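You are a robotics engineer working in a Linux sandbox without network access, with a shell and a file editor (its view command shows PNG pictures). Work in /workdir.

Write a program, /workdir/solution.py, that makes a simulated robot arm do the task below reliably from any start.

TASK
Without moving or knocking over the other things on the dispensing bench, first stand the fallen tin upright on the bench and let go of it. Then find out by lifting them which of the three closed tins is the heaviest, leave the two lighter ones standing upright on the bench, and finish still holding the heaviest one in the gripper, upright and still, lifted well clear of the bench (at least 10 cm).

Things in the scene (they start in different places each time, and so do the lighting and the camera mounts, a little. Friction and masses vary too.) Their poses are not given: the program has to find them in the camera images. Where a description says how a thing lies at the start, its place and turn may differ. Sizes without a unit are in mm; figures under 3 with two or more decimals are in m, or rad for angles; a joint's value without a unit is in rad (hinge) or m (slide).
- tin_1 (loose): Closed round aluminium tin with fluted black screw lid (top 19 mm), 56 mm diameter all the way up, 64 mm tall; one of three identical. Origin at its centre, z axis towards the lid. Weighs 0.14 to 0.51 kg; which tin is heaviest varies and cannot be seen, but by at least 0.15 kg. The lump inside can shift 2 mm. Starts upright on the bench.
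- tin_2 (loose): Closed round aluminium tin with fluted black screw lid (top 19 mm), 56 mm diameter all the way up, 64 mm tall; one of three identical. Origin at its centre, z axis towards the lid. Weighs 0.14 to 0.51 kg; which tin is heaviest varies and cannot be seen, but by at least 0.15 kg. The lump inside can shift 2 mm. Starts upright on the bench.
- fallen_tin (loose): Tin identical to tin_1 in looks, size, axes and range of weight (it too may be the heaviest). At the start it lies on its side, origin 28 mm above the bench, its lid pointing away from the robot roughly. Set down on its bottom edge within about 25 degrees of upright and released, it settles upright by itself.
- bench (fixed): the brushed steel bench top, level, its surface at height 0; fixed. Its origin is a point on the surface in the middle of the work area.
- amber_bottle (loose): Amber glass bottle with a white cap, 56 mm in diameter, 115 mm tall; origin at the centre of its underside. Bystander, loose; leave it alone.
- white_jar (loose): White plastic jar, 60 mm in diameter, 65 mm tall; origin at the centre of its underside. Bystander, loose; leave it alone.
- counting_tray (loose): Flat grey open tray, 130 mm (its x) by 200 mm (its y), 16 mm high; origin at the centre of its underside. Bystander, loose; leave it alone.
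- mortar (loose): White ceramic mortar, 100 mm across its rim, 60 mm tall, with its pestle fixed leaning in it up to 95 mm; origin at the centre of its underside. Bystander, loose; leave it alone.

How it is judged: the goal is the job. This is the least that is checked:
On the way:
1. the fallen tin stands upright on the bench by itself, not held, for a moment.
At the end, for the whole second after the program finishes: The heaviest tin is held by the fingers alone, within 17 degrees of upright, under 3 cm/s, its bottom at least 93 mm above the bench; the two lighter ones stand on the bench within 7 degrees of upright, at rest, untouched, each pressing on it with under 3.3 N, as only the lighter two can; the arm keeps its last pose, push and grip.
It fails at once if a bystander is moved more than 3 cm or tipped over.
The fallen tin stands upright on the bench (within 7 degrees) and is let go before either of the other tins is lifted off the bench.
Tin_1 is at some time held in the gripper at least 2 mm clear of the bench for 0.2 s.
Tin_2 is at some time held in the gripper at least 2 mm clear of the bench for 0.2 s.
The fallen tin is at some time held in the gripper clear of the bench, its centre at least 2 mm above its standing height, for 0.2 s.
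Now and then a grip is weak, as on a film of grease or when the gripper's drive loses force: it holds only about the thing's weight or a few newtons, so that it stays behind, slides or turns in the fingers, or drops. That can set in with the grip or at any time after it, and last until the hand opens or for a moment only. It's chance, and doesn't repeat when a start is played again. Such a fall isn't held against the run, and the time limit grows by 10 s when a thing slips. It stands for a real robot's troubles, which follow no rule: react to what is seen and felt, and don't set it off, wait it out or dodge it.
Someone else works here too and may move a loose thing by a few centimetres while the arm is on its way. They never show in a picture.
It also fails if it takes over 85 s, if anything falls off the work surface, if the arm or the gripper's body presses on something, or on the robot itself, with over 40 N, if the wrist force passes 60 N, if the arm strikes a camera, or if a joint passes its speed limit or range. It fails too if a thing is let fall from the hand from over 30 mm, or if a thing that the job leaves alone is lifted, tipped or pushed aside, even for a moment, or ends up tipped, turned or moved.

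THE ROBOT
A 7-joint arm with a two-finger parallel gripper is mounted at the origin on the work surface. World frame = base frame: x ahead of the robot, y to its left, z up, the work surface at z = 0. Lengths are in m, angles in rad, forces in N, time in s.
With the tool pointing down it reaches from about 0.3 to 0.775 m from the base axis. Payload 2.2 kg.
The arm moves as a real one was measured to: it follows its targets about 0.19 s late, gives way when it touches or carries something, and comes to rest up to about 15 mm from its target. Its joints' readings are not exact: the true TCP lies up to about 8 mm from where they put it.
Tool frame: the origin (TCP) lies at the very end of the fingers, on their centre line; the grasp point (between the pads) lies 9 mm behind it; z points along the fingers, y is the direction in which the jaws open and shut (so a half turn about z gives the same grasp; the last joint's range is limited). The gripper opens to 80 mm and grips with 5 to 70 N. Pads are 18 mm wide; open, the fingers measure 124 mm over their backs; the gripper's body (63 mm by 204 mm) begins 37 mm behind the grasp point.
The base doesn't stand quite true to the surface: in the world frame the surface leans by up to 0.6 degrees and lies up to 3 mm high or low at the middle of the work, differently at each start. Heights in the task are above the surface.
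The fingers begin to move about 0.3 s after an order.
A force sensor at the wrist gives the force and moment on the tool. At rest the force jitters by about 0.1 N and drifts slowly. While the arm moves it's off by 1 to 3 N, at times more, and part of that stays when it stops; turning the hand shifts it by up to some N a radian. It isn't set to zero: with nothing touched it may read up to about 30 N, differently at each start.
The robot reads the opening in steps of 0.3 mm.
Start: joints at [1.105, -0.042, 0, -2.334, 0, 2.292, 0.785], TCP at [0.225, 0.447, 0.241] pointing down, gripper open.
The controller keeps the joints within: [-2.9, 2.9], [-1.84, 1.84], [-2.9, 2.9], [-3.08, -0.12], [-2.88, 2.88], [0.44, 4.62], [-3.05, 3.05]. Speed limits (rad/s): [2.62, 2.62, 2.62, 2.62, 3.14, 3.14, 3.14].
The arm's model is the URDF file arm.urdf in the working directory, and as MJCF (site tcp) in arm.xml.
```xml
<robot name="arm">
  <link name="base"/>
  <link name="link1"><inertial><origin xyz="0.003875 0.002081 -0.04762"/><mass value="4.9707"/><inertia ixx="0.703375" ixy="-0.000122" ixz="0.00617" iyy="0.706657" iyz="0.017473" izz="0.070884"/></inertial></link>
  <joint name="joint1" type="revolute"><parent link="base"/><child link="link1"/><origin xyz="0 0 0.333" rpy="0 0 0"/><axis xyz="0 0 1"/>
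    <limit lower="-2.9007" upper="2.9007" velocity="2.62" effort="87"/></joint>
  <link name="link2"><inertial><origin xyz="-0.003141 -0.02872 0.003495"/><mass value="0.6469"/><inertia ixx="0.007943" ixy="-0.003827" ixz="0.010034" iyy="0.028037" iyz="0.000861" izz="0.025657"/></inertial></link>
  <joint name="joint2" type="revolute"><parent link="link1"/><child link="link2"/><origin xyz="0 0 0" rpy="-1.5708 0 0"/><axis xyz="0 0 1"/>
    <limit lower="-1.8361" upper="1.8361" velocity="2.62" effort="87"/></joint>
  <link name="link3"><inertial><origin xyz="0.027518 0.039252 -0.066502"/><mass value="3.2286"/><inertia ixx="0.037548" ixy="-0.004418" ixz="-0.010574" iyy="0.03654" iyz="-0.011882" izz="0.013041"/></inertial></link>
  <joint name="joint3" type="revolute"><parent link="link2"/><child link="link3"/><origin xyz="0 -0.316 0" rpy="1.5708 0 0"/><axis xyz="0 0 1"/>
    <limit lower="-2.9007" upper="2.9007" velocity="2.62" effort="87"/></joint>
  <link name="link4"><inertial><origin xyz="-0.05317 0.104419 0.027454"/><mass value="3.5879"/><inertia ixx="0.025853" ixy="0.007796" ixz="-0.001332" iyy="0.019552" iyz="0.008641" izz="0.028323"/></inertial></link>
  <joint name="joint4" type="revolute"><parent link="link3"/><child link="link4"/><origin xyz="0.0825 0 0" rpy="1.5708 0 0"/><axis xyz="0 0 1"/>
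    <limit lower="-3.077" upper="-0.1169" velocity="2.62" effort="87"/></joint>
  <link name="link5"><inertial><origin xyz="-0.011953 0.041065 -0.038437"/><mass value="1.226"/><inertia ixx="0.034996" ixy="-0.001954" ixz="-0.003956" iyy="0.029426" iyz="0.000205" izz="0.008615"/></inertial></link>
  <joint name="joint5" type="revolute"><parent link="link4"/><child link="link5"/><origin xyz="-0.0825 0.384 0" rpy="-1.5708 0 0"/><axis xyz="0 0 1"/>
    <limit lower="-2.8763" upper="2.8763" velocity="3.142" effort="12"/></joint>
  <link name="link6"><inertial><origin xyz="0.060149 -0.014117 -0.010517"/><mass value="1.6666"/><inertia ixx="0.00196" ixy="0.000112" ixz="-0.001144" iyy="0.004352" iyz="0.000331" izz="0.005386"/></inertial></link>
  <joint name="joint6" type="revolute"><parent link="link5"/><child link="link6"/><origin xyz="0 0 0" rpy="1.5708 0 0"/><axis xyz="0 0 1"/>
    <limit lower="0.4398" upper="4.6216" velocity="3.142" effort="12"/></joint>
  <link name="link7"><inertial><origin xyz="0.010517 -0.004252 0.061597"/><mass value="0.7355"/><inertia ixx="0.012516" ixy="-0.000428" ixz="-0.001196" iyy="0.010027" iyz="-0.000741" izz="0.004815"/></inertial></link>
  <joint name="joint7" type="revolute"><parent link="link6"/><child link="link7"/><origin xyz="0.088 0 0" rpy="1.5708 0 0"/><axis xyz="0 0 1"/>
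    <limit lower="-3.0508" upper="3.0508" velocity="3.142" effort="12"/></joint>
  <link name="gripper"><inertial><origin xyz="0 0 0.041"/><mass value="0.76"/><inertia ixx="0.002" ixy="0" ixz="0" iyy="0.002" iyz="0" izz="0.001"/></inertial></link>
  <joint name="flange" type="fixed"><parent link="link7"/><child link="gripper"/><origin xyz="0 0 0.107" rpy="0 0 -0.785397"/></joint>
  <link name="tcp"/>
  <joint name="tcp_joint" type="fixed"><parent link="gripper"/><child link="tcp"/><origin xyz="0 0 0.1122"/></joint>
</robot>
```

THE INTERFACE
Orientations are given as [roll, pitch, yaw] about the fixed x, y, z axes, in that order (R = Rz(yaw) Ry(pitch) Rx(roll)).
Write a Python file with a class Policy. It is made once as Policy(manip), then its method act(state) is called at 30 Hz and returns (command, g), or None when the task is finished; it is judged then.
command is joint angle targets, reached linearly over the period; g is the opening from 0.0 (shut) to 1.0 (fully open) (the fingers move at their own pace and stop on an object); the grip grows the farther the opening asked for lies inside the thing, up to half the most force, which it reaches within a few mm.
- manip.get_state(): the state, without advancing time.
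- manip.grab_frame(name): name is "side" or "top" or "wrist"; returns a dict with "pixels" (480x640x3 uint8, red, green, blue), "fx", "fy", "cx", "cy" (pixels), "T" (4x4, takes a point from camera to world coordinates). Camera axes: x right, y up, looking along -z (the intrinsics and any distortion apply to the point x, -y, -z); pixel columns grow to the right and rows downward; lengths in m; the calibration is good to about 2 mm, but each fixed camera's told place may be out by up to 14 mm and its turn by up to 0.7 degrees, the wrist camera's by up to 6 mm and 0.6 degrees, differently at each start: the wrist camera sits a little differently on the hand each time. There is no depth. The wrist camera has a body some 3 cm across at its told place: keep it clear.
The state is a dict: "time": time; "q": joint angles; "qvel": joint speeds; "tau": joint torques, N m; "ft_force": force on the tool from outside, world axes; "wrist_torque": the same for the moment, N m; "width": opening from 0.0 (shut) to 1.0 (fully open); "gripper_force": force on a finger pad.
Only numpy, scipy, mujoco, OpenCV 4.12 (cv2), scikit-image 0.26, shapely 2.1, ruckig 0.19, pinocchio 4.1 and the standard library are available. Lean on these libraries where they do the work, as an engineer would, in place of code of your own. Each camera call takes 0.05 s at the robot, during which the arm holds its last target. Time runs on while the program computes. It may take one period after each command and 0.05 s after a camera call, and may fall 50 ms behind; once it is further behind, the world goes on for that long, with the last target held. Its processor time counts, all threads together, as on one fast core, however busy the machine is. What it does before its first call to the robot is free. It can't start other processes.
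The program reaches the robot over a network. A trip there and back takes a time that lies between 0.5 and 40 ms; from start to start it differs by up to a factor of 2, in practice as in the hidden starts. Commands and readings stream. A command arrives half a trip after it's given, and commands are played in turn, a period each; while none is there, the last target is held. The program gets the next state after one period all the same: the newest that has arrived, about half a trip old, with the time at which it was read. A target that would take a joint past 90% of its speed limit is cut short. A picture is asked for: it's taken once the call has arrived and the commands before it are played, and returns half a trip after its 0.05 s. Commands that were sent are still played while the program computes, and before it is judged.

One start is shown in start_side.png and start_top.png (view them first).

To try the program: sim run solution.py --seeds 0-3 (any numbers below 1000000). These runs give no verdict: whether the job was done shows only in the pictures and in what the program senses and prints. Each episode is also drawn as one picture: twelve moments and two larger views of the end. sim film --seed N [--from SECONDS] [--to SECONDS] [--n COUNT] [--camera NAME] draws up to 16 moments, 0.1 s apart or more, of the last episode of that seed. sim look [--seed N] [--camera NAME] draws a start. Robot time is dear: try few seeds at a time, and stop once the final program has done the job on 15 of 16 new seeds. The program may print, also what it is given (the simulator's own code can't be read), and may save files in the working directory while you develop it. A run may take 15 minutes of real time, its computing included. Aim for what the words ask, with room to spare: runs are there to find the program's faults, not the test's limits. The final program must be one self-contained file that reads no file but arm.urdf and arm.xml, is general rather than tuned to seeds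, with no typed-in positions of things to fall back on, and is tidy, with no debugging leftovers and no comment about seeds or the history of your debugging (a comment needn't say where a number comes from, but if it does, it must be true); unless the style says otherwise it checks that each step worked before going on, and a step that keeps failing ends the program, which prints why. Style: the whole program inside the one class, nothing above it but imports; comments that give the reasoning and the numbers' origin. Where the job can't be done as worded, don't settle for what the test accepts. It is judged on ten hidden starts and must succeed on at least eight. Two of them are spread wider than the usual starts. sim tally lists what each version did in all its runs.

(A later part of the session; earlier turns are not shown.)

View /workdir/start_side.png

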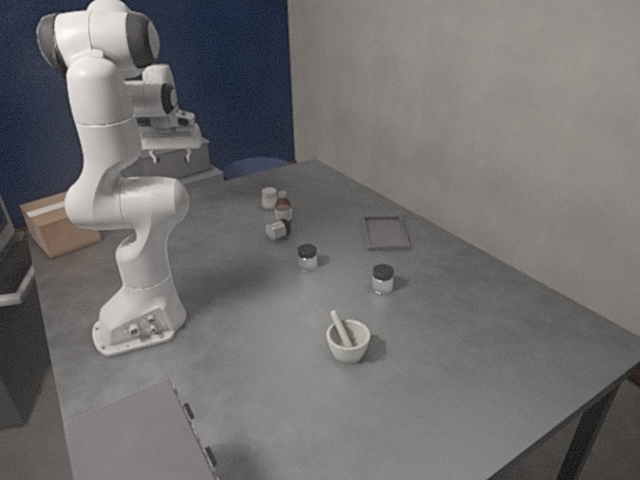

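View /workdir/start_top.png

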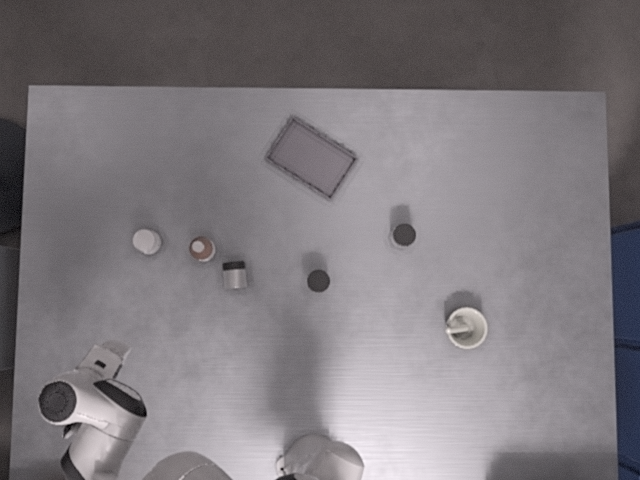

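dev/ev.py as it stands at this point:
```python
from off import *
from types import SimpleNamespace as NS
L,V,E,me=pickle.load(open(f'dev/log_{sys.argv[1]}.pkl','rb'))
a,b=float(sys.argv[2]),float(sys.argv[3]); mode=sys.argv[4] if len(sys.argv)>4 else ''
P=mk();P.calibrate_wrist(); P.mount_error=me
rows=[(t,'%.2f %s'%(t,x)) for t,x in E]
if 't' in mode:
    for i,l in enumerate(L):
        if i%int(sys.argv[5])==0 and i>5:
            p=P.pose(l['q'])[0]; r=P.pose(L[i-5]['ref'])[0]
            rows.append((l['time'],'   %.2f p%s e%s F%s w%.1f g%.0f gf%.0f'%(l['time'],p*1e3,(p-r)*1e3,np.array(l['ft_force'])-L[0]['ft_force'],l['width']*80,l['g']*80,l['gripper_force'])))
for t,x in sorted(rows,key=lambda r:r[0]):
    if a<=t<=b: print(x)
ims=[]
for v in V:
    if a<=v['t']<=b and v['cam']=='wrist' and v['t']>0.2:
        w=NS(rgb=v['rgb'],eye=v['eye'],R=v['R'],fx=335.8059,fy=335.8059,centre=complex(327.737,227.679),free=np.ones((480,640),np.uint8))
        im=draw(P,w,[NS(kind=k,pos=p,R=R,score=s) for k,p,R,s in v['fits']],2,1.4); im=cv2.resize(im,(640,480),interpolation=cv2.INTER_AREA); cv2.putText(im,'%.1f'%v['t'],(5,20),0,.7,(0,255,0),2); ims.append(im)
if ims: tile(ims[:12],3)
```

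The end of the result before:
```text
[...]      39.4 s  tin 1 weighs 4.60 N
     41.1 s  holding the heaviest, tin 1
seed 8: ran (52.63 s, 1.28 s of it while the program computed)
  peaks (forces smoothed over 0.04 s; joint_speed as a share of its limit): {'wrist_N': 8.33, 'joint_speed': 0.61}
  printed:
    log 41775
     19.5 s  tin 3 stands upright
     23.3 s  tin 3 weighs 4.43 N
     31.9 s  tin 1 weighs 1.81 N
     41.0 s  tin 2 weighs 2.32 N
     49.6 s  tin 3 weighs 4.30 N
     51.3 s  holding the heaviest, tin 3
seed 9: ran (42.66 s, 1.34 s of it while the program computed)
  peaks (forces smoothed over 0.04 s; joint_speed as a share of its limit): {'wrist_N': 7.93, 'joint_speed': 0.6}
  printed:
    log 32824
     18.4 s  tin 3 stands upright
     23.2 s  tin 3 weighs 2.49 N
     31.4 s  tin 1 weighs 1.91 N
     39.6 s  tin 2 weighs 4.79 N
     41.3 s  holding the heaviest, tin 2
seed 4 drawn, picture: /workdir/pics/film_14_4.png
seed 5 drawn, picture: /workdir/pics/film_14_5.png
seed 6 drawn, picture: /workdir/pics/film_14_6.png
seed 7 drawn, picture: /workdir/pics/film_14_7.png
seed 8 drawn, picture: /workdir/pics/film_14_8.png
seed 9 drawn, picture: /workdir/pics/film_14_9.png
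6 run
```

```bash
cd /workdir; python dev/ev.py 68537 29 41; python dev/ev.py 68537 37.5 40.2 t 3;  echo; python dev/ev.py 20433 0 29; for k in 49330 94890 41775 32824; do echo; python dev/ev.py $k 0 60 | grep -v ' hold ' | cut -c1-90; done; python dev/ev.py 20433 0 20 > /dev/null
```

View /workdir/m.png

```text
29.78 in_hand [ 2.6  0.  -2.9] d [ 0.5  0.1 -0.7] ang 0.0 sc [0.89]
29.78 tin 1 weighs 1.76 N
30.85 hold tcp [569.1 -76.7  31.4] floor 0.5
32.75 plan tin 2 pos [669.5 104.7  32. ] c25 o80 span56 tilt0
34.22 plan tin 2 pos [676.1  93.9  34.8] c25 o80 span56 tilt0
35.02 plan tin 2 pos [676.   91.6  44.4] c25 o80 span56 tilt0
37.05 between [ 7.4 -0.2 -1.5] d [7.4 0.1 0.7] ang 0.0 sc [0.51]
38.84 between [ 0.3 -0.1 -0.4] d [ 0.4 -0.1  0.5] ang 0.0 sc [0.72]
40.11 in_hand [-2.   0.2  3.8] d [-2.2  0.2  4.1] ang 0.0 sc [0.85]
40.11 tin 2 weighs 4.32 N
40.11 tin 2 slipped in the grip
   37.55 p[671.7  95.5  39. ] e[ 0.2 -2.  -3.3] F[-0.  -0.7 -0.2] w80.0 g80 gf0
   37.65 p[671.7  95.8  39.6] e[ 0.3 -1.7 -2.8] F[-0.1 -0.3 -0.1] w80.0 g80 gf0
   37.75 p[671.8  96.4  40.6] e[ 0.3 -1.1 -1.8] F[-0.1 -0.5  0.2] w80.0 g80 gf0
   37.85 p[671.8  97.   41.7] e[ 0.4 -0.5 -0.7] F[-0.2 -0.4 -0.1] w80.0 g80 gf0
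   37.95 p[671.8  97.4  42.5] e[ 0.3 -0.1  0.1] F[-0.2 -0.2  0.2] w80.0 g80 gf0
   38.05 p[671.7  97.6  42.9] e[0.3 0.1 0.5] F[-0.2 -0.2  0.1] w80.0 g0 gf0
   38.15 p[671.6  97.6  43. ] e[0.2 0.1 0.6] F[-0.1 -0.5 -0.2] w80.0 g0 gf0
   38.25 p[671.5  97.6  42.9] e[0.1 0.1 0.5] F[ 0.  -0.2  0.1] w80.0 g0 gf0
   38.35 p[671.5  97.6  42.9] e[-0.   0.   0.5] F[-0.  -0.3 -0.1] w79.3 g0 gf0
   38.45 p[671.4  97.6  42.8] e[-0.   0.   0.4] F[ 0.  -0.3 -0.1] w71.7 g0 gf0
   38.55 p[671.4  97.6  42.8] e[-0.   0.   0.4] F[-0.1 -0.2 -0.1] w62.1 g0 gf0
   38.65 p[671.4  97.6  42.9] e[-0.1  0.1  0.5] F[ 0.5 -0.3 -0.4] w55.5 g0 gf35
   38.75 p[671.4  97.6  42.8] e[-0.1  0.1  0.5] F[ 0.4 -0.3 -0.2] w55.5 g0 gf35
38.84 between [ 0.3 -0.1 -0.4] d [ 0.4 -0.1  0.5] ang 0.0 sc [0.72]
   38.91 p[671.4  97.6  42.9] e[-0.1  0.1  0.5] F[ 0.3 -0.4 -0.1] w55.5 g0 gf35
   39.01 p[671.4  97.6  43.1] e[-0.   0.1  0.6] F[ 0.1 -0.1 -4.4] w55.5 g0 gf35
   39.11 p[671.1  97.6  44.5] e[-0.4  0.   0.5] F[-0.2 -0.8 -4.7] w55.5 g0 gf35
   39.21 p[670.5  97.5  49.4] e[-1.  -0.1  0.5] F[-0.6 -0.4 -4.6] w55.5 g0 gf35
   39.31 p[670.5  97.5  56.3] e[-0.9 -0.   0.7] F[ 0.  -0.4 -3.8] w55.5 g0 gf35
   39.41 p[670.7  97.5  61.6] e[-0.8 -0.   0.2] F[-0.2 -0.4 -3.2] w55.5 g0 gf35
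   39.51 p[670.7  97.5  63.3] e[-0.8 -0.  -0.9] F[-0.  -0.3 -3.9] w55.5 g0 gf35
   39.61 p[670.2  97.4  62.9] e[-1.2 -0.1 -1.5] F[-0.   0.  -4.3] w55.5 g0 gf35
   39.71 p[670.   97.4  62.6] e[-1.5 -0.1 -1.8] F[-0.1 -0.2 -4.4] w55.5 g0 gf35
   39.81 p[669.9  97.4  62.6] e[-1.6 -0.1 -1.8] F[-0.3 -0.2 -4.4] w55.5 g0 gf35
   39.91 p[669.9  97.4  62.6] e[-1.6 -0.1 -1.8] F[-0.2 -0.4 -4.3] w55.5 g0 gf35
   40.01 p[669.9  97.4  62.6] e[-1.6 -0.1 -1.8] F[-0.4 -0.3 -4.3] w55.5 g0 gf35
40.11 in_hand [-2.   0.2  3.8] d [-2.2  0.2  4.1] ang 0.0 sc [0.85]
40.11 tin 2 weighs 4.32 N
40.11 tin 2 slipped in the grip
   40.17 p[669.9  97.4  62.6] e[-1.6 -0.1 -1.8] F[-0.2 -0.2 -4.4] w55.5 g0 gf35

3.65 plan tin 3 pos [ 553.9 -127.3   32.9] c16 o80 span56 tilt11
5.02 plan tin 3 pos [ 552.9 -130.6   33. ] c25 o80 span64 tilt0
6.92 plan tin 3 pos [ 554.9 -130.4   33.7] c25 o80 span64 tilt0
8.82 between [ 2.3  0.4 -0.5] d [ 1.1 -0.1  2.1] ang 0.0 sc [0.68]
9.60 between [ 1.9 -1.3 -0.5] d [-0.4 -1.3  0.3] ang 0.1 sc [0.69]
10.81 in_hand [ 2.3 -1.3 -1.1] d [ 0.4 -0.  -0.6] ang 0.0 sc [0.7]
11.75 in_hand [ 2.6 -1.4 -1.5] d [ 0.2 -0.  -0.4] ang 0.0 sc [0.69]
13.18 hold tcp [ 575.5 -180.1   30.8] floor 5.7
14.75 plan tin 3 pos [ 573.2 -177.9   33.7] c23 o80 span56 tilt25
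16.77 tin 3 lies on its side
16.77 plan tin 3 pos [ 572.9 -179.3   33.6] c23 o80 span56 tilt25
16.83 plan tin 3 pos [ 572.9 -179.2   33.6] c23 o80 span56 tilt25
18.51 between [-12.1  -1.3  -0.6] d [ 1.1 -1.5 -0.7] ang 0.5 sc [0.91]
19.38 between [-12.4  -0.1  -0.3] d [-0.4 -0.1  0.2] ang 0.6 sc [0.87]
20.60 in_hand [-12.6  -0.1   0.2] d [-0.3 -0.   0.5] ang 0.0 sc [0.88, 0.89]
23.13 in_hand [-12.6  -0.1   0. ] d [ 0.1 -0.  -0.2] ang 0.0 sc [0.82, 0.82]
24.70 hold tcp [ 572.5 -174.2   43.9] floor 5.6
26.33 plan tin 3 pos [ 573.2 -178.    37.6] c25 o80 span56 tilt0
28.11 tin 3 stands upright
28.11 plan tin 3 pos [ 578.3 -181.5   37.1] c25 o80 span56 tilt0

3.33 plan tin 3 pos [696.6  92.3  35.6] c19 o80 span56 tilt8
5.38 plan tin 3 pos [696.4  88.9  33.9] c17 o80 span56 tilt8
7.41 between [-7.6 -2.4 -4.8] d [-0.6 -1.8 -0.5] ang 0.0 sc [0.89]
8.25 between [-7.6 -0.3 -5.5] d [-0.  -0.3 -0.1] ang 0.3 sc [0.94]
9.45 in_hand [-7.6 -0.4 -5.6] d [ 0.1 -0.  -0.1] ang 0.0 sc [0.94, 0.75]
12.81 in_hand [-8.  -0.2 -5.6] d [-0.4  0.2 -0. ] ang 0.0 sc [0.9, 0.9]
16.01 plan tin 3 pos [557.9  55.5  37.9] c25 o80 span56 tilt0
17.71 tin 3 stands upright
17.71 plan tin 3 pos [562.1  54.9  37.8] c25 o80 span56 tilt0
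18.52 plan tin 3 pos [562.1  54.7  37.8] c25 o80 span56 tilt0
20.18 between [ 2.7 -0.7 -1.4] d [ 2.2 -0.3 -0.4] ang 0.0 sc [0.75]
21.02 between [ 2.4 -0.3 -1.5] d [-0.3 -0.3  0.4] ang 0.0 sc [0.76]
22.29 in_hand [ 1.9 -0.3 -0.4] d [-0.6 -0.   1.1] ang 0.0 sc [0.81]
22.29 tin 3 weighs 4.57 N
25.29 plan tin 2 pos [637.6 184.8  35.6] c25 o80 span56 tilt0
26.63 plan tin 2 pos [638.9 182.8  37.6] c25 o80 span56 tilt0
28.40 between [ 2.8 -0.9 -1.5] d [ 2.4 -0.6 -0.6] ang 0.0 sc [0.8]
29.24 between [ 2.5 -0.3 -1.9] d [-0.3 -0.3  0.4] ang 0.0 sc [0.84]
30.51 in_hand [ 2.  -0.3 -0.9] d [-0.5 -0.   1. ] ang 0.0 sc [0.84]
30.51 tin 2 weighs 1.76 N
33.55 plan tin 1 pos [ 483.  -185.8   32. ] c25 o80 span56 tilt0
35.52 plan tin 1 pos [ 475.3 -197.6   38.4] c25 o80 span56 tilt0
37.19 between [ 2.9 -1.6 -1.5] d [ 2.1 -1.  -0.4] ang 0.0 sc [0.79]
38.02 between [ 2.7 -0.3 -1.5] d [-0.1 -0.3  0.3] ang 0.0 sc [0.8]
39.29 in_hand [ 2.  -0.4 -0.3] d [-0.6 -0.1  1.3] ang 0.0 sc [0.82]
39.29 tin 1 weighs 2.54 N
42.30 plan tin 3 pos [562.2  54.8  37.7] c25 o80 span56 tilt0
43.93 plan tin 3 pos [561.8  54.6  37.4] c25 o80 span56 tilt0
45.67 between [ 1.4 -1.1 -1.8] d [ 2.3 -0.6 -0.6] ang 0.0 sc [0.74]
46.51 between [ 1.1 -0.4 -1.9] d [-0.3 -0.4  0.4] ang 0.0 sc [0.74]
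47.78 in_hand [ 0.6 -0.4 -1. ] d [-0.5  0.1  0.9] ang 0.0 sc [0.8]
47.78 tin 3 weighs 4.88 N
49.45 in_hand [ 0.5 -0.3  0.8] d [-0.1  0.1  1.8] ang 0.0 sc [0.87]
49.45 holding the heaviest, tin 3

2.86 plan tin 3 pos [442.1 232.4  32.2] c24 o80 span56 tilt16
4.40 plan tin 3 pos [441.  235.5  33.3] c25 o80 span56 tilt0
5.55 plan tin 3 pos [442.7 233.7  34.6] c25 o80 span56 tilt0
7.21 between [10.2 -1.4 -4.8] d [-0.9 -0.8  0.5] ang 0.4 sc [0.78]
8.07 between [10.5  0.3 -5.1] d [ 0.4  0.3 -0.1] ang 0.5 sc [0.85]
9.27 in_hand [10.5  0.  -5.2] d [ 0.  -0.2 -0.1] ang 0.0 sc [0.84, 0.85]
13.19 in_hand [10.4 -0.5 -5.5] d [-0.1 -0.5 -0.3] ang 0.0 sc [0.77, 0.76]
16.32 plan tin 3 pos [363.7 247.5  38.6] c25 o80 span56 tilt0
17.89 tin 3 stands upright
17.89 plan tin 3 pos [370.  250.9  37.3] c25 o80 span56 tilt0
18.69 plan tin 3 pos [370.3 250.7  37. ] c25 o80 span56 tilt0
20.36 between [ 2.5  0.8 -1.5] d [ 1.9  0.6 -0.1] ang 0.0 sc [0.85]
21.19 between [ 2.7 -0.3 -1.3] d [ 0.1 -0.3  0.5] ang 0.0 sc [0.8]
22.46 in_hand [ 1.9 -0.2  0.1] d [-0.8  0.   1.4] ang 0.0 sc [0.86]
22.46 tin 3 weighs 2.31 N
25.38 plan tin 2 pos [612.5  37.8  37. ] c25 o80 span56 tilt0
27.15 plan tin 2 pos [609.3  34.2  37.4] c25 o80 span56 tilt0
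28.82 between [ 3.3  1.  -1.2] d [ 2.7  0.8 -0.3] ang 0.0 sc [0.83]
29.65 between [ 3.  -0.3 -1.3] d [-0.3 -0.3  0.4] ang 0.0 sc [0.75]
30.95 in_hand [ 2.3 -0.3 -0.2] d [-0.7  0.   1.1] ang 0.0 sc [0.83]
30.95 tin 2 weighs 1.65 N
33.98 plan tin 1 pos [ 415.3 -181.7   32. ] c25 o80 span56 tilt0
35.68 plan tin 1 pos [ 409.1 -176.4   32.9] c25 o80 span56 tilt0
37.34 between [ 3.  -0.4 -2.2] d [ 3.   0.8 -0.8] ang 0.0 sc [0.77]
38.17 between [ 2.9 -0.4 -2.1] d [-0.2 -0.4  0.3] ang 0.0 sc [0.76]
39.43 in_hand [ 2.4 -0.3 -1.3] d [-0.5  0.1  0.8] ang 0.0 sc [0.82]
39.43 tin 1 weighs 4.60 N
41.10 in_hand [ 2.  -0.3 -0.6] d [-0.4  0.   0.8] ang 0.0 sc [0.78]
41.10 holding the heaviest, tin 1

3.88 plan tin 3 pos [ 569.7 -267.4   30.9] c23 o80 span56 tilt25
6.59 plan tin 3 pos [ 568.1 -268.9   31. ] c23 o80 span56 tilt25
8.62 between [-14.4  -3.8  -0.5] d [ 0.1 -2.9 -0.8] ang 0.5 sc [0.72]
9.45 between [-14.1  -0.6   0.9] d [-0.6 -0.6  1.3] ang 0.2 sc [0.6]
10.65 in_hand [-14.7  -0.5   1.5] d [-0.6  0.1  0.6] ang 0.0 sc [0.88, 0.97]
14.80 in_hand [-13.7  -0.3  -0.8] d [ 1.   0.2 -2.3] ang 0.0 sc [0.92, 0.93]
17.90 plan tin 3 pos [ 495.3 -267.8   35. ] c25 o80 span56 tilt0
19.47 tin 3 stands upright
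19.47 plan tin 3 pos [ 494.3 -268.9   34.7] c24 o80 span56 tilt0
19.53 plan tin 3 pos [ 494.3 -268.9   34.6] c24 o80 span56 tilt0
21.20 between [ 1.3  0.5 -1.9] d [ 0.9  0.9 -0.7] ang 0.0 sc [0.77]
22.02 between [ 1.4 -0.2 -1.9] d [-0.  -0.2  0.2] ang 0.0 sc [0.87]
23.29 in_hand [ 1.5 -0.2 -1.7] d [ 0.1 -0.   0.2] ang 0.0 sc [0.94]
23.29 tin 3 weighs 4.43 N
26.29 plan tin 1 pos [410.6  47.7  32. ] c25 o80 span56 tilt0
28.12 plan tin 1 pos [425.7  67.7  33.8] c25 o80 span56 tilt0
29.78 between [ 1.7  1.8 -2.3] d [ 1.4  0.5 -0.8] ang 0.0 sc [0.75]
30.62 between [ 2.  -0.1 -2.5] d [-0.1 -0.1 -0.1] ang 0.0 sc [0.85]
31.88 in_hand [ 2.1  0.  -2.6] d [ 0.1  0.1 -0.1] ang 0.0 sc [0.9]
31.88 tin 1 weighs 1.81 N
34.82 plan tin 2 pos [645.7  36.5  32. ] c25 o80 span56 tilt0
36.35 plan tin 2 pos [658.3  53.5  34.3] c25 o80 span56 tilt0
37.15 plan tin 2 pos [658.3  53.   34.5] c25 o80 span56 tilt0
38.88 between [ 2.2  0.1 -1.5] d [ 1.9  0.4 -0.7] ang 0.0 sc [0.76]
39.71 between [ 2.  -0.1 -2.2] d [-0.2 -0.1  0.2] ang 0.0 sc [0.87]
40.98 in_hand [ 1.8 -0.1 -1.7] d [-0.2  0.   0.5] ang 0.0 sc [0.92]
40.98 tin 2 weighs 2.32 N
43.97 plan tin 3 pos [ 494.6 -269.9   34.6] c25 o80 span56 tilt0
45.83 plan tin 3 pos [ 494.1 -271.2   34.5] c25 o80 span56 tilt0
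47.50 between [ 3.1  0.4 -2. ] d [ 2.4  0.1 -0.9] ang 0.0 sc [0.79]
48.33 between [ 2.8  0.1 -1.9] d [-0.3  0.1  0.5] ang 0.0 sc [0.81]
49.60 in_hand [ 2.1 -0.  -0.6] d [-0.7 -0.1  1.3] ang 0.0 sc [0.84]
49.60 tin 3 weighs 4.30 N
51.27 in_hand [ 2.  -0.2 -0.3] d [-0.1 -0.2  0.2] ang 0.0 sc [0.72]
51.27 holding the heaviest, tin 3

3.38 plan tin 3 pos [673.8 113.4  30.9] c23 o80 span56 tilt25
5.84 plan tin 3 pos [670.4 109.1  26.7] c23 o80 span56 tilt25
7.83 between [-15.9  -2.7  -1.4] d [-2.8 -1.7 -1.5] ang 0.4 sc [0.93]
8.68 between [-16.   -0.5  -1. ] d [-0.4 -0.5  0.4] ang 1.3 sc [0.95]
9.88 in_hand [-16.   -0.5  -1.1] d [ 0.   0.  -0.1] ang 0.0 sc [0.98, 0.98]
13.53 in_hand [-15.8  -0.8  -2. ] d [ 0.2 -0.3 -0.8] ang 0.0 sc [0.94, 0.95]
16.59 plan tin 3 pos [588.5 118.1  30.7] c25 o80 span56 tilt0
18.36 tin 3 stands upright
18.36 plan tin 3 pos [594.  120.   33.7] c25 o80 span56 tilt0
19.43 plan tin 3 pos [594.  119.9  33.8] c25 o80 span56 tilt0
21.09 between [ 1.5  0.  -1.4] d [ 1.1  0.2 -0.5] ang 0.0 sc [0.78]
21.93 between [ 1.2 -0.2 -1.5] d [-0.3 -0.2  0.4] ang 0.0 sc [0.81]
23.19 in_hand [ 1.2 -0.3 -1.3] d [ 0.1 -0.   0.2] ang 0.0 sc [0.89]
23.19 tin 3 weighs 2.49 N
26.23 plan tin 1 pos [475.5  -5.1  34.7] c25 o80 span56 tilt0
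27.62 plan tin 1 pos [474.1  -3.7  34.3] c25 o80 span56 tilt0
29.29 between [ 1.2 -0.4 -1.6] d [ 0.8  0.2 -0.3] ang 0.0 sc [0.78]
30.13 between [ 0.9 -0.2 -1.7] d [-0.3 -0.2  0.1] ang 0.0 sc [0.81]
31.40 in_hand [ 1.2 -0.2 -1.5] d [0.3 0.1 0.2] ang 0.0 sc [0.83]
31.40 tin 1 weighs 1.91 N
34.33 plan tin 2 pos [ 535.5 -217.4   32. ] c25 o80 span56 tilt0
35.87 plan tin 2 pos [ 520.8 -221.8   35.6] c25 o80 span56 tilt0
37.53 between [ 2.1  0.5 -1.2] d [ 1.2  0.2 -0.2] ang 0.0 sc [0.79]
38.37 between [ 2.  -0.3 -1.8] d [-0.1 -0.3 -0.2] ang 0.0 sc [0.81]
39.63 in_hand [ 2.1 -0.3 -1.8] d [ 0.1  0.  -0.1] ang 0.0 sc [0.82]
39.63 tin 2 weighs 4.79 N
41.30 in_hand [ 2.  -0.4 -1.8] d [-0.1 -0.1  0. ] ang 0.0 sc [0.73]
41.30 holding the heaviest, tin 2
```

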